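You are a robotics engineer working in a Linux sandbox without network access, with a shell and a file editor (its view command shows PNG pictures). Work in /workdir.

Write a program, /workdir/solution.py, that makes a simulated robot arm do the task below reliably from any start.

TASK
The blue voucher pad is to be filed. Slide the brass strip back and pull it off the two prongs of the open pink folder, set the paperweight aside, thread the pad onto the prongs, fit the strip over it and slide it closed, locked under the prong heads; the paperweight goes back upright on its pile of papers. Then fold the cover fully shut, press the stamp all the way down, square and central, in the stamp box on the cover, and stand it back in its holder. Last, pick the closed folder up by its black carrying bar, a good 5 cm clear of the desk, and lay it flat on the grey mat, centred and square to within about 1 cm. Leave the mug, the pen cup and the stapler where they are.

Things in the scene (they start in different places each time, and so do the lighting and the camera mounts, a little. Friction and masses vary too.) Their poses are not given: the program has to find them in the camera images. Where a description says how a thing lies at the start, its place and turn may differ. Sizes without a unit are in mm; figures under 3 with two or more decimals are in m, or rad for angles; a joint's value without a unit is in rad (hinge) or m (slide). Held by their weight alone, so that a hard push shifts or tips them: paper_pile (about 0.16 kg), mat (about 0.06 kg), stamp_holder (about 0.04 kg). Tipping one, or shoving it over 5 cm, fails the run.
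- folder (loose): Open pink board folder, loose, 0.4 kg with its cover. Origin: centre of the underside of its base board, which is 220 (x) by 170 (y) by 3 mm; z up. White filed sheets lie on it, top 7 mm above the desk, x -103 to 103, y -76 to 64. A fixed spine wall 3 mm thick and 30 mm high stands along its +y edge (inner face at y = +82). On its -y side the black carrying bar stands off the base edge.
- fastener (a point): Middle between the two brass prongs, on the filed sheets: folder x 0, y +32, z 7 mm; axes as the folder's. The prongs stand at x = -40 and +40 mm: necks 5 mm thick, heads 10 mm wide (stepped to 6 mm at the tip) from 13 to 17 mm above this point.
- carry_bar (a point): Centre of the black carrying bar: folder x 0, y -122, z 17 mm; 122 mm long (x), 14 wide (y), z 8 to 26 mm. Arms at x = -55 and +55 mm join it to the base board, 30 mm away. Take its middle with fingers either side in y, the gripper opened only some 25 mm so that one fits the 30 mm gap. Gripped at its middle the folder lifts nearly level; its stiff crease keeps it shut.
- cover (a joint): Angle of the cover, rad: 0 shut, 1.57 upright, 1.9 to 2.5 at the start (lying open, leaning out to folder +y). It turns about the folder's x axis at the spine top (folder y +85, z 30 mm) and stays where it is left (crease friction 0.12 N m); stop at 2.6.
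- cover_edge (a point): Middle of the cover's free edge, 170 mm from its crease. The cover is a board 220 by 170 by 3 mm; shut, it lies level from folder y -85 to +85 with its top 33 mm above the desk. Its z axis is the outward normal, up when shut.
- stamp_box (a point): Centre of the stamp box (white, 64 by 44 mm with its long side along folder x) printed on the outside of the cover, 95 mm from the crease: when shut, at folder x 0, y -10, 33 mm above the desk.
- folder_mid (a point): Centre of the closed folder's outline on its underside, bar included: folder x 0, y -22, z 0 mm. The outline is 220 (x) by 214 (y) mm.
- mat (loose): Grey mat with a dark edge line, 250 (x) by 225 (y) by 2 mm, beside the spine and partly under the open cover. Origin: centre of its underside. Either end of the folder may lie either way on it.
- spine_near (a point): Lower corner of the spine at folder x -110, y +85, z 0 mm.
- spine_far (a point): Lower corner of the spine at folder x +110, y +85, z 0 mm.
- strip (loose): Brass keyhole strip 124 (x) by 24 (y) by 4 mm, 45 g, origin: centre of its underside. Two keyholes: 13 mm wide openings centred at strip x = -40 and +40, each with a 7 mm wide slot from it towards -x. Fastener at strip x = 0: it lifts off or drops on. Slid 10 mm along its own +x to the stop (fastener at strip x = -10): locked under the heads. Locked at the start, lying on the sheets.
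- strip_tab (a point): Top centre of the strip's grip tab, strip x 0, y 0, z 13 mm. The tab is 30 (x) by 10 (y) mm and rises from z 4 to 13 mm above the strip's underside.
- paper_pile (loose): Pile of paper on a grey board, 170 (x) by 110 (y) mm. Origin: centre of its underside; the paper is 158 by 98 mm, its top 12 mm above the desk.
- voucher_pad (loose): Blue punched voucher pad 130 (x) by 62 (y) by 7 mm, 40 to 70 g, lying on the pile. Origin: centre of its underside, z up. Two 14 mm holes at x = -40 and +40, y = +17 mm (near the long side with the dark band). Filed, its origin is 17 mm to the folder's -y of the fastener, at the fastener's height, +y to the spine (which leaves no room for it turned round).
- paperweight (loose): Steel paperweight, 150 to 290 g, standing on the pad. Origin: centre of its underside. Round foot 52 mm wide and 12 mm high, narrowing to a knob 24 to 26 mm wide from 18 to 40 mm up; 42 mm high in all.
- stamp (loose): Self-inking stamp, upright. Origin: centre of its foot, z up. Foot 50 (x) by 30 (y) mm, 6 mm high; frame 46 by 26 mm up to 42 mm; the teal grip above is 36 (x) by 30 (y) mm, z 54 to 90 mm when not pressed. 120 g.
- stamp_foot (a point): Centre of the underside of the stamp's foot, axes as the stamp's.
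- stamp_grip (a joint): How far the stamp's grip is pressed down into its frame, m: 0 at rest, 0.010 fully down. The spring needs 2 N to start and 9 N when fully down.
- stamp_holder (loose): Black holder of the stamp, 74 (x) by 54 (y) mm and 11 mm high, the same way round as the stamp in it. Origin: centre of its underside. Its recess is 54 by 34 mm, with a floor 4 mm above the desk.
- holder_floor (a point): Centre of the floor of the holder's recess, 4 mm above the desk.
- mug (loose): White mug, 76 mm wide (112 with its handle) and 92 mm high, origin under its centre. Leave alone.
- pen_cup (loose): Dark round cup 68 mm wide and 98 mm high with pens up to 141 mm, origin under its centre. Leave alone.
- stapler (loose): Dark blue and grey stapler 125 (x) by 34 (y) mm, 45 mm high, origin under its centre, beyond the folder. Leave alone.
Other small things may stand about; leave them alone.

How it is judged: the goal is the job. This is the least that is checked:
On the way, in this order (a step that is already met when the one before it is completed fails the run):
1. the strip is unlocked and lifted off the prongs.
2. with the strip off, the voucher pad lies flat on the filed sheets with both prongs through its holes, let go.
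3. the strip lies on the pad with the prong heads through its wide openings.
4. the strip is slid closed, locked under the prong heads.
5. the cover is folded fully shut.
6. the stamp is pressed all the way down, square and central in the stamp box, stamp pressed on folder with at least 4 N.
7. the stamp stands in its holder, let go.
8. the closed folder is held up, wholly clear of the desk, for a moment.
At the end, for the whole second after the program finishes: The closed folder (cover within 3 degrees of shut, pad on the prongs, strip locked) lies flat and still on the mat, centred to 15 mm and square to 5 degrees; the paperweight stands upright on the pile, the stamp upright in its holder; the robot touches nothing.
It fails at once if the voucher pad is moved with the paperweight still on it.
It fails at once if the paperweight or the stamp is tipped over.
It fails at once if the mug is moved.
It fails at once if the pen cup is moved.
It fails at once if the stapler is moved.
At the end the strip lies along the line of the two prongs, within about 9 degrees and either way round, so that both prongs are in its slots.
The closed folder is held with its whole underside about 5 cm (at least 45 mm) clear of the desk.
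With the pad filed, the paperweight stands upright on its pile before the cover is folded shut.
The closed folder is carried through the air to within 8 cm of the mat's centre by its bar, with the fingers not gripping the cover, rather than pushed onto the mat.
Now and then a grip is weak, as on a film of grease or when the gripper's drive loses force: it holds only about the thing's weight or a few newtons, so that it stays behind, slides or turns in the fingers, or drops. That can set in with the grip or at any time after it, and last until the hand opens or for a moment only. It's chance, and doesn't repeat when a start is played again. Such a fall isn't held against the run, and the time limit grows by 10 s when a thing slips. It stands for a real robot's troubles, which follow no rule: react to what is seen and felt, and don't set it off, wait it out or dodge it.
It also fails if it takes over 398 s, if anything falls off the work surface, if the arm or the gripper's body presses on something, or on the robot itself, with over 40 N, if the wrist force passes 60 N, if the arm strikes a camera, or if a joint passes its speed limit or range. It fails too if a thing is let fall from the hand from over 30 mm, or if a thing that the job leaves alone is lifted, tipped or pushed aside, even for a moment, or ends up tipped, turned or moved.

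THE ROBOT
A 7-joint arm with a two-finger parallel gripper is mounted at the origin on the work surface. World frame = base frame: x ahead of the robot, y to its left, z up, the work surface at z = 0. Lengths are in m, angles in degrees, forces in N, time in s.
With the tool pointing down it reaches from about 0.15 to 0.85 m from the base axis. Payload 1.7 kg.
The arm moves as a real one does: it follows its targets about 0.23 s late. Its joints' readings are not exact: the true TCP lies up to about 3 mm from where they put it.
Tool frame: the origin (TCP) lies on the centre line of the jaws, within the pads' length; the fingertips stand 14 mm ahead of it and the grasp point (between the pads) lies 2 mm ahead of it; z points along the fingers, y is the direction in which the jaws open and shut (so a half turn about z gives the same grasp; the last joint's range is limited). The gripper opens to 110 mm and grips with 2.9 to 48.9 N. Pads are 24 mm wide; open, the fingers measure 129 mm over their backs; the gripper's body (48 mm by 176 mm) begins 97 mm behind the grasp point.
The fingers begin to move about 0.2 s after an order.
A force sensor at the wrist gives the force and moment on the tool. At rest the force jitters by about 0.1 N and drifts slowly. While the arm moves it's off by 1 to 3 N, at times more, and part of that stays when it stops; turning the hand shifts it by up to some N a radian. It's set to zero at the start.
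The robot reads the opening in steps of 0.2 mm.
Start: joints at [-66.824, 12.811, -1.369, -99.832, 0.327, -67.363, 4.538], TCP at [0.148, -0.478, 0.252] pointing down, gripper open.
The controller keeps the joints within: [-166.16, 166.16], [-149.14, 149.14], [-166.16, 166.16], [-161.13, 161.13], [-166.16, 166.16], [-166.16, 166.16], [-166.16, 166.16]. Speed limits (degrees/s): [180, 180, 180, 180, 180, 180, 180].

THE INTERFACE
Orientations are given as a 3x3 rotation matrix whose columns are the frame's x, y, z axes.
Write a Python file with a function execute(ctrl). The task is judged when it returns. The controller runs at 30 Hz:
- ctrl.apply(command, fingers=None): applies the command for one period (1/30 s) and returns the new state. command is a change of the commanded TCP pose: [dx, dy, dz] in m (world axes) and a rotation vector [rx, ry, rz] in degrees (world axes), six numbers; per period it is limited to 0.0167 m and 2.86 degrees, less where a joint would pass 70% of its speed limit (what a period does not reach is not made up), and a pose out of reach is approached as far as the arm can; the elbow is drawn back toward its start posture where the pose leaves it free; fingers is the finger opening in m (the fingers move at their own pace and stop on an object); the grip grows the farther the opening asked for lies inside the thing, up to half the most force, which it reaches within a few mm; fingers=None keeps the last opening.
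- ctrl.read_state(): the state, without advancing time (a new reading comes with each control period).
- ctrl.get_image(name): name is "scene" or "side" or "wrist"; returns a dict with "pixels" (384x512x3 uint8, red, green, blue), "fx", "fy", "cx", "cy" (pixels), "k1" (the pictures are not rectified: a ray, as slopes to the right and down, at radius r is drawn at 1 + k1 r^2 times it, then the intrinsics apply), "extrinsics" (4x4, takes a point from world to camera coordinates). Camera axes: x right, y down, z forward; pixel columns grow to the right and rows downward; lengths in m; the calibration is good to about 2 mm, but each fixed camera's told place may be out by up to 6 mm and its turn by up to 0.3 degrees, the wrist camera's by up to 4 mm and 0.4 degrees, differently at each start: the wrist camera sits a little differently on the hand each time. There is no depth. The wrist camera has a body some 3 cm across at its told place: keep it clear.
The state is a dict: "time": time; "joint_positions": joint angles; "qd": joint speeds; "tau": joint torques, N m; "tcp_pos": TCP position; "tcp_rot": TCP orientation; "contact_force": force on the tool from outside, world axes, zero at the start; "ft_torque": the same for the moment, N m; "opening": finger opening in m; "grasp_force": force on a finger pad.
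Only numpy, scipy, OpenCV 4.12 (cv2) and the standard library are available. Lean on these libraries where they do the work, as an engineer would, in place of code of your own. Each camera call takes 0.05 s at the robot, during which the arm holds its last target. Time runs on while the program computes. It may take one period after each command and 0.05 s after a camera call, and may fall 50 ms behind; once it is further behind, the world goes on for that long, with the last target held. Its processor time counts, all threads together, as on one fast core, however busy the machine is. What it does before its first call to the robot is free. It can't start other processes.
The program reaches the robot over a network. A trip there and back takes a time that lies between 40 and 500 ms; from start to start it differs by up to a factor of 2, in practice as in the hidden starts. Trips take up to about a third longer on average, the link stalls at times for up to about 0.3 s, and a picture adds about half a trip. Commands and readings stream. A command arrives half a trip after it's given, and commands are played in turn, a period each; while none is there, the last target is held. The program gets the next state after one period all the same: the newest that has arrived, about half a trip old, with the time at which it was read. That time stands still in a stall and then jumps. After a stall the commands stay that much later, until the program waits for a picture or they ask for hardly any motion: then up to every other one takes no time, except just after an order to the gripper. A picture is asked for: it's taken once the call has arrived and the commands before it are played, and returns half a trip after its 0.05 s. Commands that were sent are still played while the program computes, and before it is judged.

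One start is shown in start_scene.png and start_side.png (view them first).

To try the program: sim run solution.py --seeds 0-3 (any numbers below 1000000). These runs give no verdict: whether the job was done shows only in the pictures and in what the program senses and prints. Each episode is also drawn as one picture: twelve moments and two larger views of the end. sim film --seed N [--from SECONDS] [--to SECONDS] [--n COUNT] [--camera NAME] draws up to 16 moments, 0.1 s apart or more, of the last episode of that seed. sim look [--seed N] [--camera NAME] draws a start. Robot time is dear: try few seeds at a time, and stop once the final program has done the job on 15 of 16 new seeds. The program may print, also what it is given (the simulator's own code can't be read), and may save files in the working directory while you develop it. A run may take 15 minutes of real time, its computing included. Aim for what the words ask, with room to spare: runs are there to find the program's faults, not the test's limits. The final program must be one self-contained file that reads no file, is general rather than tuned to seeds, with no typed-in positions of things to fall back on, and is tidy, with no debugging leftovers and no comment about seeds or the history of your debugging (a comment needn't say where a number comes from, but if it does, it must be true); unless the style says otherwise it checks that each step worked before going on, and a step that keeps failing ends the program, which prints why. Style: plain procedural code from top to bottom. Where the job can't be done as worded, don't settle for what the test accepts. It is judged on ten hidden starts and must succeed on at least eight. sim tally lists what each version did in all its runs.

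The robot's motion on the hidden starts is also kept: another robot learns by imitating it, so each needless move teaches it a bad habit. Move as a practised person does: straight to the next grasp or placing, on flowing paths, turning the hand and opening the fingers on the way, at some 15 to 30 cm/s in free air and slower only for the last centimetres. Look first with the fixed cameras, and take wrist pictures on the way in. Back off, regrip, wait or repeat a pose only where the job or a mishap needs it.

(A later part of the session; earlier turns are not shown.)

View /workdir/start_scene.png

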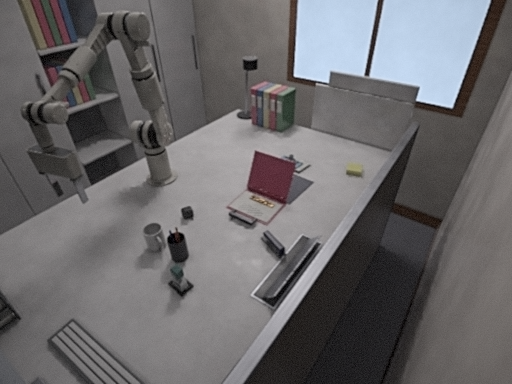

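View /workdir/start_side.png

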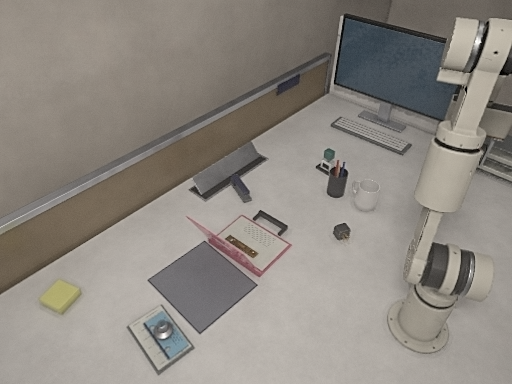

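```bash
cd /workdir && cp solution.py solution_debug.py && wc -l solution.py && sed -n 1,420p solution.py
```

```bash
cd /workdir && sed -n 421,800p solution.py
```

```bash
cd /workdir && sed -n '801,$p' solution.py
```

```text
1069 solution.py
"""File the voucher pad, shut and stamp the folder, and carry it to the mat.

The fixed cameras give rough places. Each grasp and placing is then measured with the wrist
camera, by fitting the thing's known edges to the picture. Poses are 4x4 matrices in metres, made
from and read as mm and degrees. The hand's pose is that of the point between its fingertips, with
z pointing up along the fingers.
"""
from types import SimpleNamespace

import cv2
import numpy as np
from scipy.ndimage import gaussian_filter1d, uniform_filter1d
from scipy.optimize import least_squares
from scipy.spatial.transform import Rotation

cv2.setNumThreads(1)
inv = np.linalg.inv

MM = 0.001
RATE = 30                                   # commands a second
FAST, BRISK, SLOW, CREEP = 270, 150, 45, 14  # mm/s
TURN = 60                                   # degrees/s
TRIES = 5
SQUEEZE = 8                                 # mm by which the fingers are asked to close inside a thing
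ABOVE_PENS = 160                            # heights in mm that clear what stands on the desk
ABOVE_STAPLER = 72


class Mishap(Exception):
    """A step did not work and is to be tried again."""


class GiveUp(Exception):
    """The job cannot go on."""


# ---------------------------------------------------------------- geometry

def pose(x=0.0, y=0.0, z=0.0, yaw=0.0, pitch=0.0, roll=0.0):
    T = np.eye(4)
    T[:3, :3] = Rotation.from_euler("ZYX", [yaw, pitch, roll], degrees=True).as_matrix()
    T[:3, 3] = np.array([x, y, z]) * MM
    return T


def numbers(T):
    """The inverse of pose(): x, y, z, yaw, pitch, roll."""
    return np.r_[T[:3, 3] / MM, Rotation.from_matrix(T[:3, :3]).as_euler("ZYX", degrees=True)]


def relative(frame, T):
    return numbers(inv(frame) @ T)


def raised(T, by):
    return pose(z=by) @ T


def at_height(T, z):
    return raised(T, z - numbers(T)[2])


def level(T):
    return pose(*numbers(T)[:4])


def transform(T, points):
    return points @ T[:3, :3].T + T[:3, 3]


def box(T, xs, ys, zs):
    """World corners of a box given by its ranges in the frame T."""
    return transform(T, np.array([[x, y, z] for x in xs for y in ys for z in zs]) * MM)


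def distance_to_rectangle(T, point, xs, ys):
    x, y = relative(T, point)[:2]
    return np.hypot(x - np.clip(x, *xs), y - np.clip(y, *ys))


def cover_frame(angle):
    """The cover in the folder's frame: the board spans y -170 to 0 and z 0 to 3."""
    return pose(0, 85, 30, roll=-angle)


def cover_edge(angle):
    """Folder y and z of the cover's free edge."""
    return numbers(cover_frame(angle) @ pose(0, -170, 3))[1:3]


# ---------------------------------------------------------------- pictures

def project(view, points):
    c = transform(view["extrinsics"], points)
    slope = np.clip(c[..., :2] / np.maximum(c[..., 2:], 0.01), -2, 2)
    slope = slope * (1 + view["k1"] * (slope ** 2).sum(-1, keepdims=True))
    return slope * [view["fx"], view["fy"]] + [view["cx"], view["cy"]]


def sample(image, uv):
    uv = uv.astype(np.float32)
    return cv2.remap(image, uv[..., 0], uv[..., 1], cv2.INTER_LINEAR)


def prepare(view):
    """Add "rgb", scaled so that the bare desk is about (1, 1, 1), and "seen", the usable pixels."""
    rgb = view["pixels"].astype(np.float32)
    few = rgb[::6, ::6].reshape(-1, 3)
    grey = few[np.ptp(few, axis=1) < 0.22 * few.max(1) + 1]
    brightness = grey.sum(1)
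    white = np.median(grey[brightness >= np.percentile(brightness, 60)], axis=0)
    seen = np.zeros(rgb.shape[:2], np.uint8)
    seen[3:-3, 3:-3] = 1
    return dict(view, rgb=rgb / white, seen=seen)


def hide(view, *solids):
    """The view without the pixels covered by the given convex solids."""
    seen = view["seen"].copy()
    for corners in solids:
        cv2.fillConvexPoly(seen, cv2.convexHull(project(view, corners).round().astype(np.int32)), 0)
    return dict(view, seen=seen)


def ramp(value, low, high):
    return np.clip((value - low) / (high - low), 0, 1)


def colour(rgb, name):
    """How much each pixel is of the named kind, from 0 to 1."""
    r, g, b = np.moveaxis(rgb, -1, 0)
    grey = (r + g + b) / 3
    scale = 1 / (grey + 0.1)
    if name == "pink":
        return ramp((r - g - np.maximum(g - b, 0)) * scale, 0.08, 0.3)
    if name == "brass":
        return ramp((np.minimum(r, g) - b) * scale, 0.08, 0.3)
    if name == "blue":
        return ramp((np.minimum(g, b) - r) * scale, 0.06, 0.2) * ramp((b - g) * scale, 0, 0.05)
    if name == "teal":
        return ramp((g - r) * scale, 0.05, 0.2) * ramp((g - b) * scale, -0.08, -0.02)
    if name == "line":
        return ramp(cv2.morphologyEx(grey, cv2.MORPH_BLACKHAT, np.ones((5, 5))) * scale, 0.03, 0.15)
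    return ramp(grey, 0.85, 0.35)  # dark


def top_view(view, centre, half, z, step):
    """The picture laid onto the level plane at height z: colours, usable cells, cell places (mm)."""
    offsets = np.arange(-half, half + step / 2, step)
    x, y = np.meshgrid(centre[0] + offsets, centre[1] + offsets)
    places = np.dstack([x, y, np.full_like(x, z)])
    uv = project(view, places * MM)
    return sample(view["rgb"], uv), sample(view["seen"], uv) > 0, places


def search(view, pattern, guess, radius, turn, step):
    """Best match of a pattern within radius (mm) and turn (degrees) of guess, and its score.

    A pattern is a thing seen from above: the height of its face, then for each colour some
    rectangles (x0, x1, y0, y1, weight), painted in turn. A perfect match scores 1.
    """
    height, layers = pattern
    x0, y0, z0, yaw0 = numbers(guess)[:4]
    size = max(np.hypot(max(-r[0], r[1]), max(-r[2], r[3])) for rects in layers.values() for r in rects)
    n = int(size / step) + 1
    rgb, seen, places = top_view(view, (x0, y0), (n + int(radius / step)) * step, z0 + height, step)
    image = np.dstack([colour(rgb, name) * seen for name in layers]).astype(np.float32)
    x, y = np.meshgrid(*[np.arange(-n, n + 1) * step] * 2)
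    template = np.zeros(x.shape + (len(layers),), np.float32)
    for i, rects in enumerate(layers.values()):
        for left, right, near, far, weight in rects:
            inside = (ramp(np.minimum(x - left, right - x), -step / 2, step / 2)
                      * ramp(np.minimum(y - near, far - y), -step / 2, step / 2))
            template[..., i] += inside * (weight - template[..., i])
    best, best_score = guess, -np.inf
    for yaw in yaw0 + np.linspace(-turn, turn, 2 * int(np.ceil(np.radians(turn) * n / 2)) + 1):
        turned = cv2.warpAffine(template, cv2.getRotationMatrix2D((n, n), -yaw, 1), x.shape)
        _, score, _, (col, row) = cv2.minMaxLoc(cv2.matchTemplate(image, turned, cv2.TM_CCORR))
        if score > best_score:
            best, best_score = pose(*places[row + n, col + n, :2], z0, yaw), score
    return best, best_score / template.clip(0).sum()


# An edge model has one row per point: its place (mm), the edge's direction there with the inside
# on the left seen from above, and a mix of red, green and blue that is higher on the inside.
LIGHT, DARK = np.array([0.3, 0.5, 0.2]), np.array([-0.3, -0.5, -0.2])
PINK, BRASS, BLUE = np.array([[1.5, -1.5, 0], [0.5, 0.5, -1], [-1.5, 0, 1.5]])
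ANY_CHANGE = np.zeros(3)


def outline(corners, mix, spacing=3.0):
    """Edge model of the straight lines from corner to corner."""
    rows = []
    for a, b in zip(np.array(corners[:-1], float), np.array(corners[1:], float)):
        length = np.linalg.norm(b - a)
        along = (b - a) / length
        rows += [np.r_[a + along * s, along, mix] for s in np.linspace(2, length - 2, int(length / spacing))]
    return np.array(rows)


def rectangle(x0, x1, y0, y1, z, mix, spacing=3.0):
    return outline([(x0, y0, z), (x1, y0, z), (x1, y1, z), (x0, y1, z), (x0, y0, z)], mix, spacing)


def arc(z, radius, start, end, count):
    return np.array([np.r_[radius * np.cos(a), radius * np.sin(a), z, -np.sin(a), np.cos(a), 0, ANY_CHANGE]
                     for a in np.radians(np.linspace(start, end, count))])


def edge_normals(view, edges, T):
    """Where the model's points fall in the picture, and the outward directions there."""
    uv = project(view, transform(T, edges[:, :3] * MM))
    along = project(view, transform(T, (edges[:, :3] + edges[:, 3:6]) * MM)) - uv
    along /= np.linalg.norm(along, axis=-1, keepdims=True) + 1e-9
    return uv, along[:, ::-1] * [-1, 1]


def find_edges(view, edges, T, reach):
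    """The strongest fitting edge within reach pixels across each point of the model."""
    uv, normal = edge_normals(view, edges, T)
    steps = np.arange(-reach - 4, reach + 4.1, 0.5)
    rays = uv[:, None] + steps[:, None] * normal[:, None]
    along = normal[:, None, ::-1] * [1, -1]
    rgb = sum(sample(view["rgb"], rays + side * along) for side in (-1, 0, 1)) / 3
    # Undoing some of the picture's gamma keeps blurred edges in their true place.
    sharp, soft = (2 * gaussian_filter1d(rgb ** 1.3, width, axis=1, order=1, mode="nearest") for width in (1.4, 3))
    mix = edges[:, 6:]
    by_hue = np.abs(mix.sum(1))[:, None, None] < 0.1  # the camera resolves hue more coarsely than brightness
    fall = -np.einsum("nsc,nc->ns", np.where(by_hue, soft, sharp), mix)
    fall = np.where(mix.any(1)[:, None], fall, np.abs(sharp).max(2))
    seen = sample(view["seen"], rays) > 0
    crest = (fall >= np.roll(fall, 1, 1)) & (fall >= np.roll(fall, -1, 1)) & seen & (np.abs(steps) <= reach + 0.5)
    peak = (fall * crest * np.exp(-0.5 * (steps / (1.2 * reach)) ** 2))[:, 1:-1].argmax(1) + 1
    before, top, after = (fall[np.arange(len(uv)), peak + k] for k in (-1, 0, 1))
    shift = steps[peak] + 0.25 * (after - before) / np.maximum(2 * top - before - after, 1e-6)
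    visible = seen[:, len(steps) // 2]
    found = visible & (top > 0.02) & crest[np.arange(len(uv)), peak]
    return uv + shift[:, None] * normal, normal, found, visible


def tamed(misfit, scale):
    """Residuals whose squares are the Cauchy loss, so that stray edges count for little."""
    return np.sign(misfit) * scale * np.sqrt(np.log1p((misfit / scale) ** 2))


def fit(view, edges, start, spread, reaches=(5, 3, 2), pivot=np.eye(4)):
    """Move start until the model's edges lie on the picture's.

    spread says how far x, y, z, yaw, pitch and roll, taken at pivot, may be off (0 holds one).
    Returns the pose and the share of the visible model points that have an edge close by.
    """
    spread = np.array(spread, float)
    free = spread > 0
    before, after = start @ pivot, inv(pivot)

    def moved(values):
        change = np.zeros(6)
        change[free] = values
        return before @ pose(*change) @ after

    def misfit(values):
        return ((project(view, transform(moved(values), points)) - target) * normal).sum(1)

    values = np.zeros(free.sum())
    for reach in reaches:
        target, normal, found, visible = find_edges(view, edges, moved(values), reach)
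        if found.sum() < 10:
            return start, 0.0
        points, target, normal = edges[found, :3] * MM, target[found], normal[found]
        values = least_squares(lambda v: np.r_[tamed(misfit(v), reach / 4), 0.5 * v / spread[free]], values,
                               x_scale=spread[free], max_nfev=10, ftol=1e-4).x
    return moved(values), (np.abs(misfit(values)) < 1.3).sum() / max(visible.sum(), 20)


# ---------------------------------------------------------------- the things

BAR_PATTERN = [(-80, 80, -145, -88, -0.4), (-61, 61, -129, -115, 1.5),
               (-61, -49, -115, -88, 1.5), (49, 61, -115, -88, 1.5)]
OPEN_FOLDER_PATTERN = (7, {
    "pink": [(-125, 125, -100, 85, -0.5), (-110, 110, -85, 110, 1), (-103, 103, -76, 64, -0.5)],
    "dark": BAR_PATTERN + [(-103, 103, -76, 10, -0.3)],
    "brass": [(-103, 103, -76, 64, -0.2), (-52, 72, 20, 44, 1.5)]})
SHUT_FOLDER_PATTERN = (33, {
    "pink": [(-130, 130, -105, 105, -1), (-110, 110, -85, 85, 1), (-32, 32, -32, 12, -1)],
    "dark": [(*r[:4], r[4] / 3) for r in BAR_PATTERN]})
MAT_PATTERN = (2, {"line": [(-133, 133, -121, 121, -0.2), (-127, 127, -114, 114, 1), (-120, 120, -107, 107, -0.05)]})
PILE_PATTERN = (12, {"dark": [(-92, 92, -62, 62, -0.2), (-85, 85, -55, 55, 1), (-79, 79, -49, 49, -1),
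                              (-70, 70, -40, 40, 0)]})
PAD_PATTERN = (7, {"blue": [(-80, 80, -46, 46, -1), (-65, 65, -31, 25, 1)],
                   "dark": [(-65, 65, -40, 40, -0.1), (-65, 65, -31, -25, -0.8), (-65, 65, 25, 31, 1.5)]})
STRIP_PATTERN = (4, {"brass": [(-72, 72, -22, 22, -0.7), (-62, 62, -12, 12, 1)]})
STAMP_PATTERN = (88, {"teal": [(-26, 18, -23, 23, -1), (-18, 18, -15, 15, 1)]})

# Some sizes are those of the edges as they show in the pictures, a little off the nominal ones.
SHEETS_EDGES = rectangle(-103, 103, -76, 64, 7, LIGHT, 4)
SHUT_FOLDER_EDGES = np.vstack([rectangle(-110, 110, -85, 85, 33, PINK, 5), rectangle(-30, 30, -31.3, 11.2, 33, LIGHT, 2)])
MAT_EDGES = rectangle(-125, 125, -112.5, 112.5, 2, DARK, 6)
PILE_EDGES = rectangle(-79, 79, -49, 49, 10.7, LIGHT, 4)
PAD_EDGES = np.vstack([rectangle(-65.2, 65.2, -30.9, 24.6, 5.8, BLUE),
                       outline([(65, 30.5, 5.8), (-65, 30.5, 5.8)], DARK)])
STRIP_EDGES = rectangle(-62, 62, -12, 12, 4, BRASS, 1.5)
WEIGHT_EDGES = np.vstack([arc(11, 25, -90, 90, 24), arc(10, 26, 100, 260, 22), arc(16, 14, -80, 80, 12),
                          arc(42, 10, -100, 100, 20)])
STAMP_EDGES = rectangle(-17.2, 17.7, -14.7, 14.7, 88, DARK, 1.5)
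HOLDER_EDGES = rectangle(-37, 37, -27, 27, 11, DARK, 2)

FLAT = (10, 10, 0, 5, 0, 0)       # spreads for fit(): on a known level,
LYING = (10, 10, 3, 5, 0, 0)      # level at a roughly known height,
LOOSE = (10, 10, 5, 5, 5, 5)      # or tilted as well

# In the folder's frame.
STRIP_OPEN = pose(0, 32, 7)
STRIP_PARKED = pose(0, -52, 7)
PAD_FILED = pose(0, 15, 7)
STAMP_BOX = pose(0, -10, 33)
FOLDER_MIDDLE = pose(0, -22, 0)
BAR = pose(0, -122, 17)
PRONG_TOP = 24


def thing(name, pattern, edges, grasp=None, width=None, opening=None):
    """Something to be found; if it is to be picked up, grasp is the hand's pose in its frame."""
    return SimpleNamespace(name=name, pattern=pattern, edges=edges, grasp=grasp, width=width,
                           opening=opening, pose=None, lost=False)


def match(view, pattern, edges, guess, radius, turn, spread):
    """Search for a thing near guess and fit its edges."""
    rough, _ = search(view, pattern, guess, radius, turn, 2)
    return fit(view, edges, fit(view, edges, rough, FLAT, (6, 4))[0], spread, (4, 2, 2))


def locate(view, item, radius=20, turn=10, spread=FLAT, other_heights=()):
    """Bring an item's pose up to date; if it fits badly it may lie tilted or at one of other_heights."""
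    best, share = match(view, item.pattern, item.edges, item.pose, radius, turn, spread)
    if share < 0.75:
        for z in other_heights:
            found, other = match(view, item.pattern, item.edges, at_height(item.pose, z), radius, turn, LOOSE)
            if other > share + 0.15:
                best, share = found, other
    print("      locate", item.name, round(share, 2))  # DEBUG
    if share < 0.45:
        item.lost = True
        raise Mishap(f"the {item.name} is not to be seen where expected")
    item.pose = best
    return best


def track(view, item):
    """Like locate, for a thing that lies level and has most likely not moved."""
    found, share = fit(view, item.edges, item.pose, (5, 5, 0, 3, 0, 0), (6, 3, 2))
    print("      track", item.name, round(share, 2))  # DEBUG
    if share < 0.75:
        return locate(view, item, 35)
    item.pose = found
    return found


def locate_weight(view, weight, height, radius):
    """Find the paperweight by its round edges; being polished, it has no colour of its own."""
    guess = at_height(weight.pose, height)
    rgb = cv2.GaussianBlur(view["rgb"], (0, 0), 1.2)
    slopes = [cv2.Sobel(rgb, -1, dx, 1 - dx, scale=1 / 8) * view["seen"][..., None] for dx in (1, 0)]
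    _, normal = edge_normals(view, WEIGHT_EDGES, guess)
    offsets = np.arange(-radius, radius + 1, 2.0)
    shifts = np.array([(x, y, 0) for x in offsets for y in offsets])
    uv = project(view, transform(guess, (shifts[:, None] + WEIGHT_EDGES[:, :3]) * MM))
    gx, gy = (sample(s, uv) for s in slopes)
    nx, ny = normal.T[:, :, None]
    across, along = np.abs(gx * nx + gy * ny).max(2), np.abs(gx * ny - gy * nx).max(2)
    score = np.clip(across - along, 0, 0.03).mean(1)
    found, share = fit(view, WEIGHT_EDGES, guess @ pose(*shifts[score.argmax()]), (5, 5, 0, 0, 0, 0), (3, 2))
    print("      weight", round(share, 2))  # DEBUG
    if share < 0.4:
        weight.lost = True
        raise Mishap("the paperweight is not to be seen where expected")
    weight.pose = found


def measure_held(view, item):
    """Two fits of a held item's pose in the hand: kept level at the height it was gripped, and free.

    A mishap if it has slid or turned far between the fingers.
    """
    expected = view["hand"] @ inv(item.grasp)
    firm, _ = fit(view, item.edges, expected, (5, 0.3, 0, 0.3, 0, 0), (10, 4, 2))
    loose, share = fit(view, item.edges, firm, (5, 0.3, 3, 0.3, 3, 0), (3, 2), item.grasp)
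    _, _, rise, _, pitch, _ = relative(firm, loose)
    print("   held", item.name, relative(expected, firm).round(2), round(share, 2), relative(expected, loose).round(2))  # DEBUG
    if share < 0.45 or abs(rise) > 6 or abs(pitch) > 8:
        raise Mishap(f"the {item.name} has shifted in the fingers")
    return inv(view["hand"]) @ firm, inv(view["hand"]) @ loose


def measure_held_stamp(view, stamp):
    """The stamp's pose in the hand. Hanging below the fingers it stays upright, but it may sink."""
    expected = view["hand"] @ inv(stamp.grasp)
    near_edge = outline([(-17.2, 12, 88), (-17.2, -12, 88)], DARK, 1)
    places = near_edge[:, :3] - np.arange(50)[:, None, None] * [0, 0, 1]
    teal = colour(sample(view["rgb"], project(view, transform(expected, places * MM))), "teal")
    rough = raised(expected, -np.argmax(np.percentile(teal, 85, axis=1) > 0.5))
    found, _ = fit(view, near_edge, rough, (0, 0, 5, 0, 0, 0), (3, 2))
    sunk = -relative(expected, found)[2]
    print("   held stamp", relative(expected, rough)[2], round(sunk, 1))  # DEBUG
    return inv(stamp.grasp) @ pose(z=-sunk if sunk > 3 else 0)


def measure_held_folder(view, folder):
    """The folder's pose in the hand: it sags about its bar, by more or less."""
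    expected = view["hand"] @ inv(folder.grasp)
    fits = [fit(view, SHUT_FOLDER_EDGES, expected @ BAR @ pose(roll=-sag) @ inv(BAR), (3, 1, 2, 1, 3, 5),
                (12, 8, 4, 2), BAR) for sag in (0, 5, 10)]
    found, share = max(fits, key=lambda f: f[1])
    print("   hanging", relative(expected @ BAR, found @ BAR).round(2), round(share, 2))  # DEBUG
    if share < 0.55 or np.abs(relative(expected, found)[4:]).max() > 11:
        raise Mishap("the folder hangs askew in the fingers")
    return inv(view["hand"]) @ found


# ---------------------------------------------------------------- the arm
```

```text

TOOL = pose(z=14, roll=180)  # the tool frame in the hand's frame


def measured_hand(arm):
    T = np.eye(4)
    T[:3, :3], T[:3, 3] = arm.state["tcp_rot"], arm.state["tcp_pos"]
    return T @ inv(TOOL)


def opening(arm):
    return arm.state["opening"] / MM


def push(arm):
    """Upward force on the hand since the last picture, N."""
    return np.mean(arm.forces[-3:]) - arm.forces[0]


def beneath(hand, item):
    """Where the item would stand if it were put straight down at the height it came from."""
    return at_height(level(hand) @ inv(level(item.grasp)), numbers(item.pose)[2])


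def command(arm, hand, fingers=None):
    """One control period. Raises a mishap if what is held has left the fingers."""
    old, new = arm.hand @ TOOL, hand @ TOOL
    turn = Rotation.from_matrix(new[:3, :3] @ old[:3, :3].T).as_rotvec(degrees=True)
    arm.state = arm.ctrl.apply(np.r_[new[:3, 3] - old[:3, 3], turn], None if fingers is None else fingers * MM)
    arm.hand, arm.view = hand, None
    arm.forces.append(arm.state["contact_force"][2])
    item = arm.holding
    if item and opening(arm) < item.width - 3 and arm.state["grasp_force"] < 1:
        arm.holding = None
        below = beneath(measured_hand(arm), item)
        if np.hypot(*relative(item.pose, below)[:2]) > 15:
            item.pose, item.lost = below, True
        raise Mishap(f"the {item.name} slipped from the fingers")
    if item and opening(arm) > item.width + 3:
        raise Mishap(f"the {item.name} is twisting out of the fingers")


def wait(arm, seconds, fingers=None):
    for _ in range(round(seconds * RATE)):
        command(arm, arm.hand, fingers)


def path(start, legs):
    """Hand poses, one a period, along legs of (pose, speed), with the corners rounded."""
    points, times = [numbers(start)], [0.0]
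    for T, speed in legs:
        point = numbers(T)
        point[3] -= 360 * round((point[3] - points[-1][3]) / 360)
        change = point - points[-1]
        times.append(times[-1] + max(np.linalg.norm(change[:3]) / speed, np.abs(change[3:]).max() / TURN, 1e-3))
        points.append(point)
    ticks = np.arange(-4, np.ceil(times[-1] * RATE) + 6) / RATE
    track = np.column_stack([np.interp(ticks, times, column) for column in np.array(points).T])
    for window in (7, 5):
        track = uniform_filter1d(track, window, axis=0, mode="nearest")
    return [pose(*point) for point in track]


def move(arm, *legs, fingers=None):
    """Move along the legs. Fingers that are to close wait until the hand is clear of where it was."""
    start = arm.hand
    closing = fingers is not None and fingers < opening(arm)
    track = path(start, legs)
    for i, hand in enumerate(track):
        clear = np.linalg.norm(relative(start, hand)[:3]) > 25 or i == len(track) - 1
        command(arm, hand, fingers if clear or not closing else None)


def feel(arm, *legs, limit=6.0, within=0.5):
    """Move, and near the goal stop on a push of limit N (a pull, if negative).

    Returns how many mm were left to go at such a stop, else 0.
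    """
    goal = legs[-1][0]
    track = path(arm.hand, legs)
    for i, hand in enumerate(track + [goal] * RATE):
        command(arm, hand)
        gap = np.linalg.norm(relative(goal, measured_hand(arm))[:3])
        if gap < 35 and push(arm) / limit > 1:
            # Take back the part of the move that the arm has not yet made.
            back = numbers(measured_hand(arm))[2] + np.copysign(0.3, limit) - numbers(arm.hand)[2]
            count = int(abs(back) / 8) + 1
            for _ in range(count):
                command(arm, raised(arm.hand, back / count))
            return max(gap, 0.01)
        if i >= len(track) and gap < within:
            break
    return 0.0


def grip(arm, item):
    """Go down from above the item, close the fingers and check the grip."""
    # If the item lies tilted, the fingers must reach down to its lower side.
    sides = [numbers(item.pose @ item.grasp @ pose(y=side * item.width / 2))[2] for side in (-1, 1)]
    goal = at_height(level(item.pose) @ item.grasp, min(sides))
    if arm.wary:
        feel(arm, (raised(goal, 22), BRISK), (goal, CREEP), limit=5)
    else:
        feel(arm, (raised(goal, 22), BRISK), (raised(goal, 5), 2 * SLOW), (goal, SLOW / 2), limit=8, within=2.5)
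    widths = []
    for _ in range(2 * RATE):
        command(arm, arm.hand, item.width - SQUEEZE)
        widths.append(opening(arm))
        if len(widths) > 8 and widths[-1] < item.width + 3 and np.ptp(widths[-3:]) < 0.3 < arm.state["grasp_force"]:
            break
    print("   grip", item.name, round(opening(arm), 1), round(arm.state["grasp_force"], 1), round(push(arm), 1))  # DEBUG
    if abs(opening(arm) - item.width) > 2 or arm.state["grasp_force"] < 10:
        release(arm, item)
        raise Mishap(f"no firm grip on the {item.name}")
    arm.holding = item


def release(arm, item):
    arm.holding = None
    wait(arm, 0.25, item.opening)


def set_down(arm, item, place, *way, slow_from=8):
    """Carry the item by way to place, lower it until it rests there and let go."""
    goal = place @ item.grasp
    gap = feel(arm, *way, (raised(goal, slow_from), BRISK / 2), (raised(goal, 3), SLOW / 2), (goal, CREEP), limit=5)
    if gap > 3:  # it may only have touched with one end
        wait(arm, 0.5)
        feel(arm, (goal, CREEP), limit=12)
    item.pose = place
    release(arm, item)


def put_down_here(arm):
    item, arm.holding = arm.holding, None
    set_down(arm, item, beneath(arm.hand, item), slow_from=min(20, numbers(arm.hand @ inv(item.grasp))[2] / 4))


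def look(arm):
    """A wrist picture with the camera's true place, the hand's pose, and the gripper masked out."""
    if arm.view is None:
        wait(arm, 0.27)  # the arm lags its commands, and motion blurs the picture
        view = prepare(arm.ctrl.get_image("wrist"))
        arm.state = arm.ctrl.read_state()
        arm.forces = [arm.state["contact_force"][2]]
        hand = inv(view["extrinsics"]) @ inv(arm.told_mount)
        view.update(hand=hand, extrinsics=inv(hand @ arm.mount))
        half = opening(arm) / 2
        solids = [box(hand, (-25, 25), (-90, 90), (113, 130))]
        for side in (-1, 1):
            solids.append(box(hand, (-14, 14), (side * (half - 1.5), side * (half + 12)), (-1, 115)))
            solids.append(box(hand, (-17, 17), (side * (half - 2), side * (half + 32)), (98, 115)))
        arm.view = hide(view, *solids)
    return arm.view


def calibrate_wrist_camera(arm):
    """Find where the camera really sits, from the outlines of the open fingers' dark pads."""
    view = prepare(arm.ctrl.get_image("wrist"))
    camera = inv(view["extrinsics"])
    arm.told_mount = inv(arm.hand) @ camera
    half = opening(arm) / 2
    pads = np.vstack([outline([(12, -half, 0), (-12, -half, 0), (-12, -half, 50)], DARK, 1.5),
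                      outline([(-12, half, 50), (-12, half, 0), (12, half, 0)], DARK, 1.5)])
    hand, share = fit(view, pads, arm.hand, (3, 3, 3, 0.25, 0.25, 0.25), (12, 6, 3, 2), arm.told_mount)
    if share < 0.6:
        raise GiveUp("the fingers are not to be seen in the wrist picture")
    arm.mount = inv(hand) @ camera


def look_from(arm, hover, *way, fingers=None):
    if way or arm.view is None or np.abs(relative(arm.hand, hover)).max() > 10:
        move(arm, *way, (hover, FAST if way else BRISK), fingers=fingers)
    return look(arm)


def look_for(arm, item, height, *way):
    """A wrist picture from above the item's grasp; one that is lost is first sought from higher up."""
    if item.lost:
        above = at_height(level(item.pose @ item.grasp), max(ABOVE_PENS, numbers(arm.hand)[2]))
        view = look_from(arm, above, (at_height(arm.hand, numbers(above)[2] - 10), BRISK), fingers=item.opening)
        if item.pattern is None:
            locate_weight(view, item, numbers(item.pose)[2], 110)
        else:
            item.pose, score = search(view, item.pattern, level(item.pose), 140, 80, 3)
            if score < 0.15:
                raise Mishap(f"the {item.name} is nowhere to be seen")
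        item.lost, way = False, ()
    return look_from(arm, raised(level(item.pose @ item.grasp), height), *way, fingers=item.opening)


# ---------------------------------------------------------------- first look

WORKSPACE = pose(450, 0)  # the middle of the square in front of the robot that is searched
WORKSPACE_HALF = 450


def find_upright(views, name, heights, width):
    """Place of the upright thing that both fixed cameras show in one colour over those heights."""
    total = 0
    for view in views:
        for z in heights:
            rgb, seen, places = top_view(view, numbers(WORKSPACE), 600, z, 5)
            amount = (colour(rgb, name) * seen).astype(np.float32)
            total += cv2.GaussianBlur(amount, (0, 0), width / 20) - cv2.GaussianBlur(amount, (0, 0), width / 5)
    radius = np.hypot(places[..., 0], places[..., 1])
    total[(radius < 250) | (radius > 820) | (places[..., 0] < 100)] = -np.inf
    return pose(*places[np.unravel_index(total.argmax(), total.shape)][:2])


def find_cover_angle(views, folder, angles):
    """The angle at which the cover's outline takes in most pink and least else."""
    pink = [colour(view["rgb"], "pink") - 0.4 for view in views]

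    def score(angle):
        corners = box(folder @ cover_frame(angle), (-110, 110), (-170, 0), (0, 3))
        return sum(p[hide(view, corners)["seen"] != view["seen"]].sum() for view, p in zip(views, pink))

    return max(angles, key=score)


def find_free_spot(job):
    """A bare bit of desk beside the pile for the paperweight, out of the pad's way to the folder."""
    def cost(spot):
        rgb, seen, _ = top_view(job.side, numbers(spot), 40, 0, 4)
        near_mat = distance_to_rectangle(job.mat.pose, spot, (-125, 125), (-113, 113)) < 45
        near_cover = distance_to_rectangle(job.folder.pose, spot, (-110, 110), (-130, 230)) < 110
        clutter = np.ptp(cv2.blur(rgb, (3, 3)), axis=(0, 1)).max()
        stretch = max(np.hypot(*numbers(spot)[:2]) - 740, 0)
        way = np.hypot(*relative(job.weight.pose, spot)[:2])
        return 1000 * (near_mat + near_cover + (not seen.all()) + max(clutter - 0.15, 0)) + 3 * stretch + way

    spots = [pose(x, y) for x in (-135, 135) for y in (-50, 0, 50)] + [pose(x, y) for x in (-60, 0, 60) for y in (-110, 110)]
    return min((job.pile.pose @ spot for spot in spots), key=cost)


def survey(arm, job):
    """Rough places of everything from the two fixed cameras."""
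    views = scene, side = [prepare(arm.ctrl.get_image(name)) for name in ("scene", "side")]
    folder, folder_score = search(scene, OPEN_FOLDER_PATTERN, WORKSPACE, WORKSPACE_HALF, 90, 8)
    folder, _ = search(scene, OPEN_FOLDER_PATTERN, folder, 16, 6, 3)
    pad, pad_score = search(side, PAD_PATTERN, raised(folder @ pose(0, 350), 12), 500, 90, 7)
    mat, _ = search(side, MAT_PATTERN, folder @ pose(0, 320), 280, 50, 4)
    mat, mat_share = fit(side, MAT_EDGES, mat, FLAT, (4, 2))
    if folder_score < 0.25 or pad_score < 0.12 or mat_share < 0.4:
        raise Mishap("the fixed cameras do not show the folder, the pad and the mat")
    pile, _ = search(side, PILE_PATTERN, at_height(pad, 0), 30, 25, 2)
    job.side, job.mat.pose, job.pile.pose = side, mat, fit(side, PILE_EDGES, pile, FLAT, (3, 2))[0]
    job.folder.pose, job.strip.pose = folder, folder @ STRIP_OPEN @ pose(10)
    job.pad.pose = search(side, PAD_PATTERN, pad, 15, 12, 2)[0]
    job.weight.pose = raised(job.pad.pose, 7)
    job.cover = find_cover_angle(views, folder, range(109, 144, 2))
    job.holder = find_upright(views, "teal", (66, 78), 36)
    job.cup = find_upright(views, "dark", (15, 40, 65, 85), 68)
    print("   survey", [numbers(T)[[0, 1, 3]].round().tolist() for T in (folder, job.pad.pose, job.pile.pose, mat, job.holder, job.cup)], job.cover, round(folder_score, 2), round(pad_score, 2), round(mat_share, 2))  # DEBUG


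# ---------------------------------------------------------------- ways past the open cover

def over_cover(arm, job, goal):
    """Legs that take the empty hand from inside the folder over the cover towards goal."""
    folder = job.folder.pose
    start, end = relative(folder, arm.hand), relative(folder, goal)
    edge_y, edge_z = cover_edge(job.cover)
    if start[1] > 85 or end[1] < 85:
        return []
    legs = [(at_height(arm.hand, 95), FAST)]
    for y in (edge_y - 45, edge_y + 45):
        x, _, _, yaw = (start + (end - start) * (y - start[1]) / (end[1] - start[1]))[:4]
        legs.append((folder @ pose(x, y, edge_z + 40, yaw), FAST))
    return legs


def round_cover(job, place):
    """Legs that lead, low over the desk, from place round the cover's near end towards the prongs."""
    folder = job.folder.pose
    y = relative(folder, place)[1]
    corners = [(-200, cover_edge(job.cover)[0] + 80), (-205, 25)]
    return [(folder @ pose(cx, cy, ABOVE_STAPLER), FAST) for cx, cy in corners if y > cy + 30]


# ---------------------------------------------------------------- the steps

def pick_up_strip(arm, job, *way):
    """Grip the strip by its tab. Returns whether it is on the prongs."""
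    strip, folder = job.strip, job.folder
    view = look_for(arm, strip, 50, *way)
    if job.desk is None:
        job.desk = numbers(locate(view, folder, 35, 8, LYING))[2]
        strip.pose = folder.pose @ STRIP_OPEN @ pose(10)
    track(view, folder)
    locate(view, strip, 15, 8)
    if arm.wary:
        on_pad = job.pad_filed and distance_to_rectangle(job.pad.pose, strip.pose, (-65, 65), (-31, 31)) == 0
        strip.pose = at_height(strip.pose, job.desk + (14 if on_pad else 7))
        locate(view, strip, 15, 8)
    seat = folder.pose @ raised(STRIP_OPEN, 7 if job.pad_filed else 0)
    x, y, _, yaw = relative(seat, strip.pose)[:4]
    print("   folder", numbers(folder.pose).round(2), "strip", relative(folder.pose, strip.pose).round(2))  # DEBUG
    in_line = -5 < x < 13 and abs(y) < 4 and abs(yaw) < 6
    if in_line:
        strip.pose = seat @ pose(x)
    grip(arm, strip)
    return in_line and relative(seat @ strip.grasp, arm.hand)[2] < 2


def park_strip(arm, job):
    """Lay the strip on the front of the filed sheets, beside the pad's place."""
    parked = job.folder.pose @ raised(STRIP_PARKED, 0.4)
    height = job.desk + PRONG_TOP + 18
    set_down(arm, job.strip, parked, (at_height(arm.hand, height), BRISK / 2), (at_height(parked, height - 8), BRISK))


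def take_off_strip(arm, job):
    strip = job.strip
    way = [(job.folder.pose @ pose(0, -30, ABOVE_PENS), FAST)] if job.desk is None else []
    if pick_up_strip(arm, job, *way):
        unlocked = raised(STRIP_OPEN, 0.4) @ strip.grasp
        move(arm, (job.folder.pose @ unlocked, SLOW / 2))
        view = look(arm)
        slid = numbers(measure_held(view, strip)[0])[0]
        if abs(slid) > 4:
            raise Mishap("the strip has not slid back with the fingers")
        goal = track(view, job.folder) @ unlocked @ pose(-slid)
        if feel(arm, (goal, SLOW / 2), (raised(goal, 19), SLOW * 0.7), limit=-3, within=12):
            raise Mishap("the strip did not come free of the prongs")
    park_strip(arm, job)


def weight_support(job):
    """Height of what the paperweight stands on."""
    weight, desk = job.weight.pose, numbers(job.pile.pose)[2]
    if not job.pad_filed and distance_to_rectangle(job.pad.pose, weight, (-65, 65), (-31, 31)) == 0:
        return desk + 19
    return desk + (12 if distance_to_rectangle(job.pile.pose, weight, (-79, 79), (-49, 49)) == 0 else 0)


def carry_weight(arm, job, place):
    """Stand the paperweight at place. It is kept low, but clear even if it sinks in the fingers."""
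    weight = job.weight
    place = pose(*numbers(place)[:3], numbers(weight.pose)[3])
    grip(arm, weight)
    top = max(numbers(weight.pose)[2], numbers(place)[2]) + numbers(weight.grasp)[2] + 32
    set_down(arm, weight, place, (at_height(arm.hand, top), BRISK / 1.5), (at_height(place, top - 6), BRISK), slow_from=18)


def set_weight_aside(arm, job):
    weight, pad, pile = job.weight, job.pad, job.pile
    view = look_for(arm, weight, 55, *over_cover(arm, job, weight.pose))
    if job.spot is None:
        rough = numbers(pile.pose)
        locate(view, pile, 25, 8, LYING)
        # The side camera is off by about as much at the mat as at the pile beside it.
        job.mat.pose = pose(*(numbers(pile.pose) - rough)[:3]) @ job.mat.pose
        pad.pose = at_height(pad.pose, numbers(pile.pose)[2] + 12)
        weight.pose = locate(view, pad, 25, 15)
        locate_weight(view, weight, weight_support(job), 50)
        job.spot = find_free_spot(job)
    else:
        locate_weight(view, weight, weight_support(job), 20)
    print("   pile", numbers(pile.pose).round(2), "weight", relative(pad.pose, weight.pose).round(1), "spot", relative(pile.pose, job.spot).round())  # DEBUG
    carry_weight(arm, job, job.spot)


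def pad_is_filed(job):
    x, y, z, yaw, pitch, roll = relative(job.folder.pose @ PAD_FILED, job.pad.pose)
    print("   filed", np.round([x, y, z, yaw, pitch, roll], 2))  # DEBUG
    return max(abs(x), abs(y)) < 5.5 and z < 4 and max(abs(yaw), abs(pitch), abs(roll)) < 7


def file_pad(arm, job):
    pad, folder = job.pad, job.folder
    heights = job.desk + np.array([0, 7, 12, 19])
    locate(look_for(arm, pad, 55, (raised(arm.hand, 35), BRISK)), pad, spread=LYING, other_heights=heights)
    print("   pad", numbers(pad.pose).round(2))  # DEBUG
    if not pad_is_filed(job):
        grip(arm, pad)
        way = round_cover(job, pad.pose)
        hover = folder.pose @ at_height(PAD_FILED, PRONG_TOP + 9) @ pad.grasp
        if relative(hover, arm.hand)[0] < -60 or way:
```

```text
            way.append((at_height(hover @ pose(-55), ABOVE_STAPLER - 8), FAST))
        move(arm, (at_height(arm.hand, ABOVE_STAPLER - 8 if way else 50), BRISK), *way, (hover, BRISK))
        view = look(arm)
        try:
            firm, loose = measure_held(view, pad)
        except Mishap:
            above = at_height(job.pile.pose, ABOVE_STAPLER)
            set_down(arm, pad, raised(job.pile.pose, 13), (at_height(hover, ABOVE_STAPLER), BRISK),
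                     *round_cover(job, above)[::-1], (above, FAST), slow_from=25)
            raise
        _, _, rise, _, pitch, _ = relative(firm, loose)
        held = loose if rise < -1 or abs(pitch) > 2.5 else firm
        track(hide(view, box(view["hand"] @ held, (-68, 68), (-34, 34), (0, 7))), folder)
        pad.pose = folder.pose @ PAD_FILED
        goal = raised(pad.pose, 0.7) @ inv(held)
        gap = feel(arm, (raised(goal, 20), SLOW), (raised(goal, 12), CREEP), (raised(goal, 3), 2 * CREEP), (goal, CREEP), within=1)
        print("   folder", numbers(folder.pose).round(2), "gap", gap)  # DEBUG
        release(arm, pad)

        view = look_for(arm, job.strip, 50, (raised(arm.hand, 30), BRISK))
        track(view, folder)
        locate(view, pad, spread=LOOSE, other_heights=heights)
        if not pad_is_filed(job):
            raise Mishap("the pad does not lie flat with both prongs through it")
    job.pad_filed = True


def lock_strip(arm, job):
    strip, folder = job.strip, job.folder
    seat = raised(STRIP_OPEN, 7.4)
    if pick_up_strip(arm, job, *([] if arm.view else [(raised(arm.hand, 25), BRISK)])):
        held = inv(strip.grasp)
    else:
        hover = folder.pose @ at_height(seat, PRONG_TOP + 9) @ strip.grasp
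        move(arm, (at_height(arm.hand, numbers(hover)[2] + 3), BRISK / 1.5), (hover, BRISK))
        view = look(arm)
        try:
            held, _ = measure_held(view, strip)
            goal = track(view, folder) @ seat @ inv(held)
            gap = feel(arm, (raised(goal, 12), SLOW), (goal, CREEP), within=1)
            print("   gap", gap)  # DEBUG
            if gap > 6:  # on the heads it would stop 8 mm short or more
                raise Mishap("the strip did not go down over the prong heads")
        except Mishap:
            if arm.holding:
                park_strip(arm, job)
            raise
    strip.pose = folder.pose @ seat @ pose(10.5)
    move(arm, (at_height(strip.pose @ inv(held), numbers(arm.hand)[2]), SLOW / 2))
    wait(arm, 0.15)
    release(arm, strip)

    view = look_for(arm, strip, 50)
    x, y, _, yaw = relative(track(view, folder) @ seat, locate(view, strip))[:4]
    z = relative(strip.pose, fit(view, strip.edges, strip.pose, LYING)[0])[2]
    print("   locked", np.round([x, y, z, yaw], 2))  # DEBUG
    if abs(x - 10) > 1.5 or abs(y) > 2.5 or z > 6 or abs(yaw) > 3:
        raise Mishap("the strip is not locked under the prong heads")


def put_weight_back(arm, job):
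    weight = job.weight
    locate_weight(look_for(arm, weight, 55, *over_cover(arm, job, weight.pose)), weight, weight_support(job), 20)
    print("   weight", relative(job.spot, weight.pose).round(1))  # DEBUG
    carry_weight(arm, job, raised(job.pile.pose, 12))
    locate_weight(look_for(arm, weight, 50), weight, weight_support(job), 20)
    print("   weight", relative(job.pile.pose, weight.pose).round(1))  # DEBUG


def shut_cover(arm, job):
    """Sweep the cover over with the closed fingers, from behind its free edge, until it stops."""
    folder = job.folder

    def pushing(angle):
        # The fingers slide outwards on the rising cover and inwards on the falling one, so that
        # their friction helps it along instead of dragging the folder over the desk.
        if angle > 90:
            y, z = cover_edge(angle) - [0, 20 + 0.65 * (angle - 90)]
        else:
            y, z = numbers(cover_frame(angle) @ pose(0, -120 - angle / 3, 3))[1:3]
        return folder.pose @ pose(0, y + 9, z)

    again = job.cover is None
    if again:
        views = [prepare(arm.ctrl.get_image(name)) for name in ("scene", "side")]
        job.cover = find_cover_angle(views, folder.pose, range(6, 144, 3))
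    start = pushing(job.cover) @ (pose(0, 35, -15) if job.cover > 90 else pose(z=30))
    start = at_height(start, max(numbers(start)[2], ABOVE_STAPLER))
    way = [(at_height(T, 240), FAST) for T in (arm.hand, start)] if again and job.cover > 90 else []
    sweep = [(pushing(angle), BRISK) for angle in range(job.cover - 10, 6, -5)]
    move(arm, *way, (start, FAST), (pushing(job.cover - 4), BRISK / 2), *sweep, (pushing(1.5), SLOW),
         (pushing(-0.3), CREEP), fingers=0)
    wait(arm, 0.2)

    job.cover, folder.pattern, folder.edges = None, SHUT_FOLDER_PATTERN, SHUT_FOLDER_EDGES
    view = look_from(arm, folder.pose @ pose(0, -55, ABOVE_PENS - 10), (raised(arm.hand, 15), BRISK),
                     fingers=job.stamp.opening)
    before = folder.pose  # DEBUG
    locate(view, folder, 35)
    ajar, _ = fit(view, folder.edges, folder.pose, (3, 3, 0, 2, 0, 5), (4, 2), cover_frame(0))
    print("   shut", relative(before, folder.pose).round(2), relative(folder.pose, ajar)[5])  # DEBUG
    if relative(folder.pose, ajar)[5] < -2:
        raise Mishap("the cover is not fully shut")
    folder.lost = False


def find_stamp_in_holder(arm, job):
    above = at_height(job.holder, ABOVE_PENS)
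    view = look_from(arm, at_height(job.holder, 130), (at_height(arm.hand @ pose(0, -25), ABOVE_PENS + 5), FAST),
                     (above, FAST), fingers=job.stamp.opening)
    rough, score = search(view, STAMP_PATTERN, at_height(job.holder, job.desk + 4), 45, 0, 2)
    around = hide(view, box(rough, (-21, 21), (-21, 21), (50, 90)))
    fits = [fit(around, HOLDER_EDGES, rough @ pose(0, 0, -4, yaw), (2, 2, 0, 5, 0, 0), (4, 3, 2))
            for yaw in range(-50, 51, 10)]
    yaw = numbers(max(fits, key=lambda f: f[1])[0])[3]
    # A shadow can pass for an edge of the black holder, so its place is started from the stamp's top.
    top, _ = fit(view, STAMP_EDGES, pose(*numbers(rough)[:3], yaw), (5, 5, 0, 0, 0, 0), (4, 2))
    holder, share = fit(around, HOLDER_EDGES, raised(top, -4), (1, 1, 0, 1, 0, 0), (2, 2))
    print("   holder", numbers(holder).round(2), relative(holder, top).round(2), round(share, 2), score, relative(holder, job.holder).round())  # DEBUG
    if score < 0.2 or share < 0.45:
        raise Mishap("the stamp and its holder are not to be seen where expected")
    job.holder, job.stamp.pose = holder, raised(holder, 4)


def pick_up_stamp(arm, job):
    stamp = job.stamp
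    if stamp.pose is None:
        find_stamp_in_holder(arm, job)
    else:
        view = look_for(arm, stamp, 75)
        if np.hypot(*relative(job.holder, stamp.pose)[:2]) < 10:
            stamp.pose = at_height(stamp.pose, job.desk + 4)
        else:
            on_cover = distance_to_rectangle(job.folder.pose, stamp.pose, (-110, 110), (-85, 85)) == 0
            stamp.pose = at_height(stamp.pose, job.desk + (33 if on_cover else 0))
        locate(view, stamp, 25, 20)
    grip(arm, stamp)


def bring_stamp(arm, job, place):
    """Take the stamp over the mug and the pens to above place; returns the hand's pose to stand it there."""
    stamp, box_pose = job.stamp, job.folder.pose @ STAMP_BOX
    way = [(raised(arm.hand, 10), SLOW)]
    if np.hypot(*relative(place, arm.hand)[:2]) > 60:
        for end, other in ((arm.hand, place), (place, arm.hand)):
            over = at_height(end, ABOVE_PENS + numbers(stamp.grasp)[2])
            if np.hypot(*relative(box_pose, end)[:2]) < 20:  # nothing stands on the cover: rise and fall on a slant
                towards = relative(end, other)[:2]
                over = over @ pose(*(55 * towards / np.hypot(*towards)))
            way.append((over, FAST))
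    view = look_from(arm, raised(place, 50) @ stamp.grasp, *way)
    return place @ inv(measure_held_stamp(view, stamp))


def press_stamp(arm, job):
    pick_up_stamp(arm, job)
    place = job.folder.pose @ STAMP_BOX
    goal = bring_stamp(arm, job, place)
    # The spring takes 9 N at most, so 12 N means that the grip has reached its stop.
    if not feel(arm, (raised(goal, 10), BRISK), (raised(goal, 2), SLOW), (raised(goal, -9), 2 * CREEP),
                (raised(goal, -12), CREEP / 2), limit=12):
        feel(arm, (raised(goal, -18), CREEP / 3), limit=12)
    force = max(arm.forces) - arm.forces[0]
    print("   press", -relative(goal, arm.hand)[2], force)  # DEBUG
    job.stamp.pose = place
    if force < 11:
        release(arm, job.stamp)
        raise Mishap("the stamp did not go all the way down")
    wait(arm, 0.15)


def return_stamp(arm, job):
    stamp = job.stamp
    if not arm.holding:
        pick_up_stamp(arm, job)
    place = raised(job.holder, 4)
    goal = bring_stamp(arm, job, place)
    gap = feel(arm, (raised(goal, 18), BRISK), (raised(goal, 10), SLOW), (raised(goal, -0.3), 1.5 * CREEP), limit=5, within=1)
    stamp.pose = place
    release(arm, stamp)
    locate(look_from(arm, at_height(arm.hand, ABOVE_PENS), (raised(arm.hand, 20), BRISK)), stamp, turn=4)
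    print("   stamp", gap, relative(place, stamp.pose).round(2))  # DEBUG
    if gap > 3 or np.hypot(*relative(place, stamp.pose)[:2]) > 3.5:
        raise Mishap("the stamp does not stand in its holder")


def grasp_clear_of_pens(job):
    """The grasp on the bar, leaning along it just enough to keep the gripper's body off the pens."""
    def grasp(pitch):
        return pose(0, -122, 4 + abs(pitch) / 10, pitch=pitch)

    def clearance(pitch):
        hand = job.folder.pose @ grasp(pitch)
        axis = transform(inv(hand) @ job.cup, np.array([(0, 0, z * MM) for z in range(90, 142, 10)])) / MM
        outside = axis - np.clip(axis, (-24, -88, 109), (24, 88, 200))
        return np.linalg.norm(outside[:, :2], axis=1).min() - 34

    pitch = max((0, 12, -12, 24, -24), key=lambda p: min(clearance(p), 10))
    print("   cup", relative(job.folder.pose @ BAR, job.cup).round(), pitch, clearance(0))  # DEBUG
    return grasp(pitch)


def carry_folder(arm, job):
    folder, mat = job.folder, job.mat
    far = np.hypot(*relative(folder.pose @ BAR, arm.hand)[:2]) > 40
    way = [(at_height(folder.pose @ BAR, ABOVE_PENS), FAST)] if far else []
    locate(look_for(arm, folder, 90, *way), folder, spread=LYING if arm.wary else FLAT)
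    print("   folder", numbers(folder.pose).round(2))  # DEBUG
    folder.grasp = grasp_clear_of_pens(job)
    grip(arm, folder)

    # The grip has little to spare against the folder's leverage, so the lift gathers speed gently.
    move(arm, *[(raised(arm.hand, z), speed) for z, speed in ((4, SLOW / 2), (14, SLOW), (34, 2 * SLOW), (80, BRISK))])
    held = measure_held_folder(look(arm), folder)
    place = raised(mat.pose, 2) @ inv(FOLDER_MIDDLE)
    goal = place @ inv(held)
    gap = feel(arm, *[(at_height(T, job.desk + 78) @ inv(held), 200) for T in (level(arm.hand @ held), place)],
               (raised(goal, 20), BRISK / 1.5), (raised(goal, 4), SLOW), (goal, CREEP), limit=11, within=1)
    if gap > 10:
        raise Mishap("the folder met something on its way down")
    folder.pose = place
    release(arm, folder)

    view = look_for(arm, folder, 100, (raised(arm.hand, 30), BRISK))
    locate(view, folder, 35)
    track(hide(view, box(folder.pose, (-113, 113), (-88, 88), (0, 33)), box(folder.pose, (-63, 63), (-131, -85), (8, 26))), mat)
    x, y, _, yaw = relative(mat.pose, folder.pose @ FOLDER_MIDDLE)[:4]
    print(f"the folder lies {np.hypot(x, y):.1f} mm and {abs(yaw):.1f} degrees off the mat's centre and square")
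    if np.hypot(x, y) > 9 or abs(yaw) > 3:
        raise Mishap("the folder is not centred on the mat")


def run_step(step, arm, job):
    name = step.__name__.replace("_", " ")
    for attempt in range(TRIES):
        arm.wary = attempt > 0  # after a mishap, things may lie higher than they seem
        try:
            step(arm, job)
            print(f"{arm.state['time']:5.1f} s  {name}: done")
            return
        except Mishap as mishap:
            print(f"{arm.state['time']:5.1f} s  {name}: {mishap}")
        if arm.holding:
            put_down_here(arm)
        arm.view = None
    raise GiveUp(f"the step '{name}' failed {TRIES} times")


def execute(ctrl):
    arm = SimpleNamespace(ctrl=ctrl, state=ctrl.read_state(), forces=[0.0], holding=None, view=None)
    arm.hand = measured_hand(arm)
    job = SimpleNamespace(
        strip=thing("strip", STRIP_PATTERN, STRIP_EDGES, pose(z=5.3), width=10, opening=22),
        weight=thing("paperweight", None, WEIGHT_EDGES, pose(z=21), width=25, opening=62),
        pad=thing("pad", PAD_PATTERN, PAD_EDGES, pose(z=1.3), width=62, opening=76),
        stamp=thing("stamp", STAMP_PATTERN, STAMP_EDGES, pose(z=44), width=30, opening=48),
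        folder=thing("folder", OPEN_FOLDER_PATTERN, SHEETS_EDGES, pose(0, -122, 4), width=14, opening=26),
        pile=thing("pile", PILE_PATTERN, PILE_EDGES),
        mat=thing("mat", MAT_PATTERN, MAT_EDGES),
        desk=None,  # the desk's height by the arm's readings, once the wrist camera has measured it
        spot=None,  # where the paperweight waits
        pad_filed=False)
    try:
        calibrate_wrist_camera(arm)
        for step in (survey, take_off_strip, set_weight_aside, file_pad, lock_strip, put_weight_back,
                     shut_cover, press_stamp, return_stamp, carry_folder):
            run_step(step, arm, job)
    except GiveUp as reason:
        print("stopped:", reason)
```

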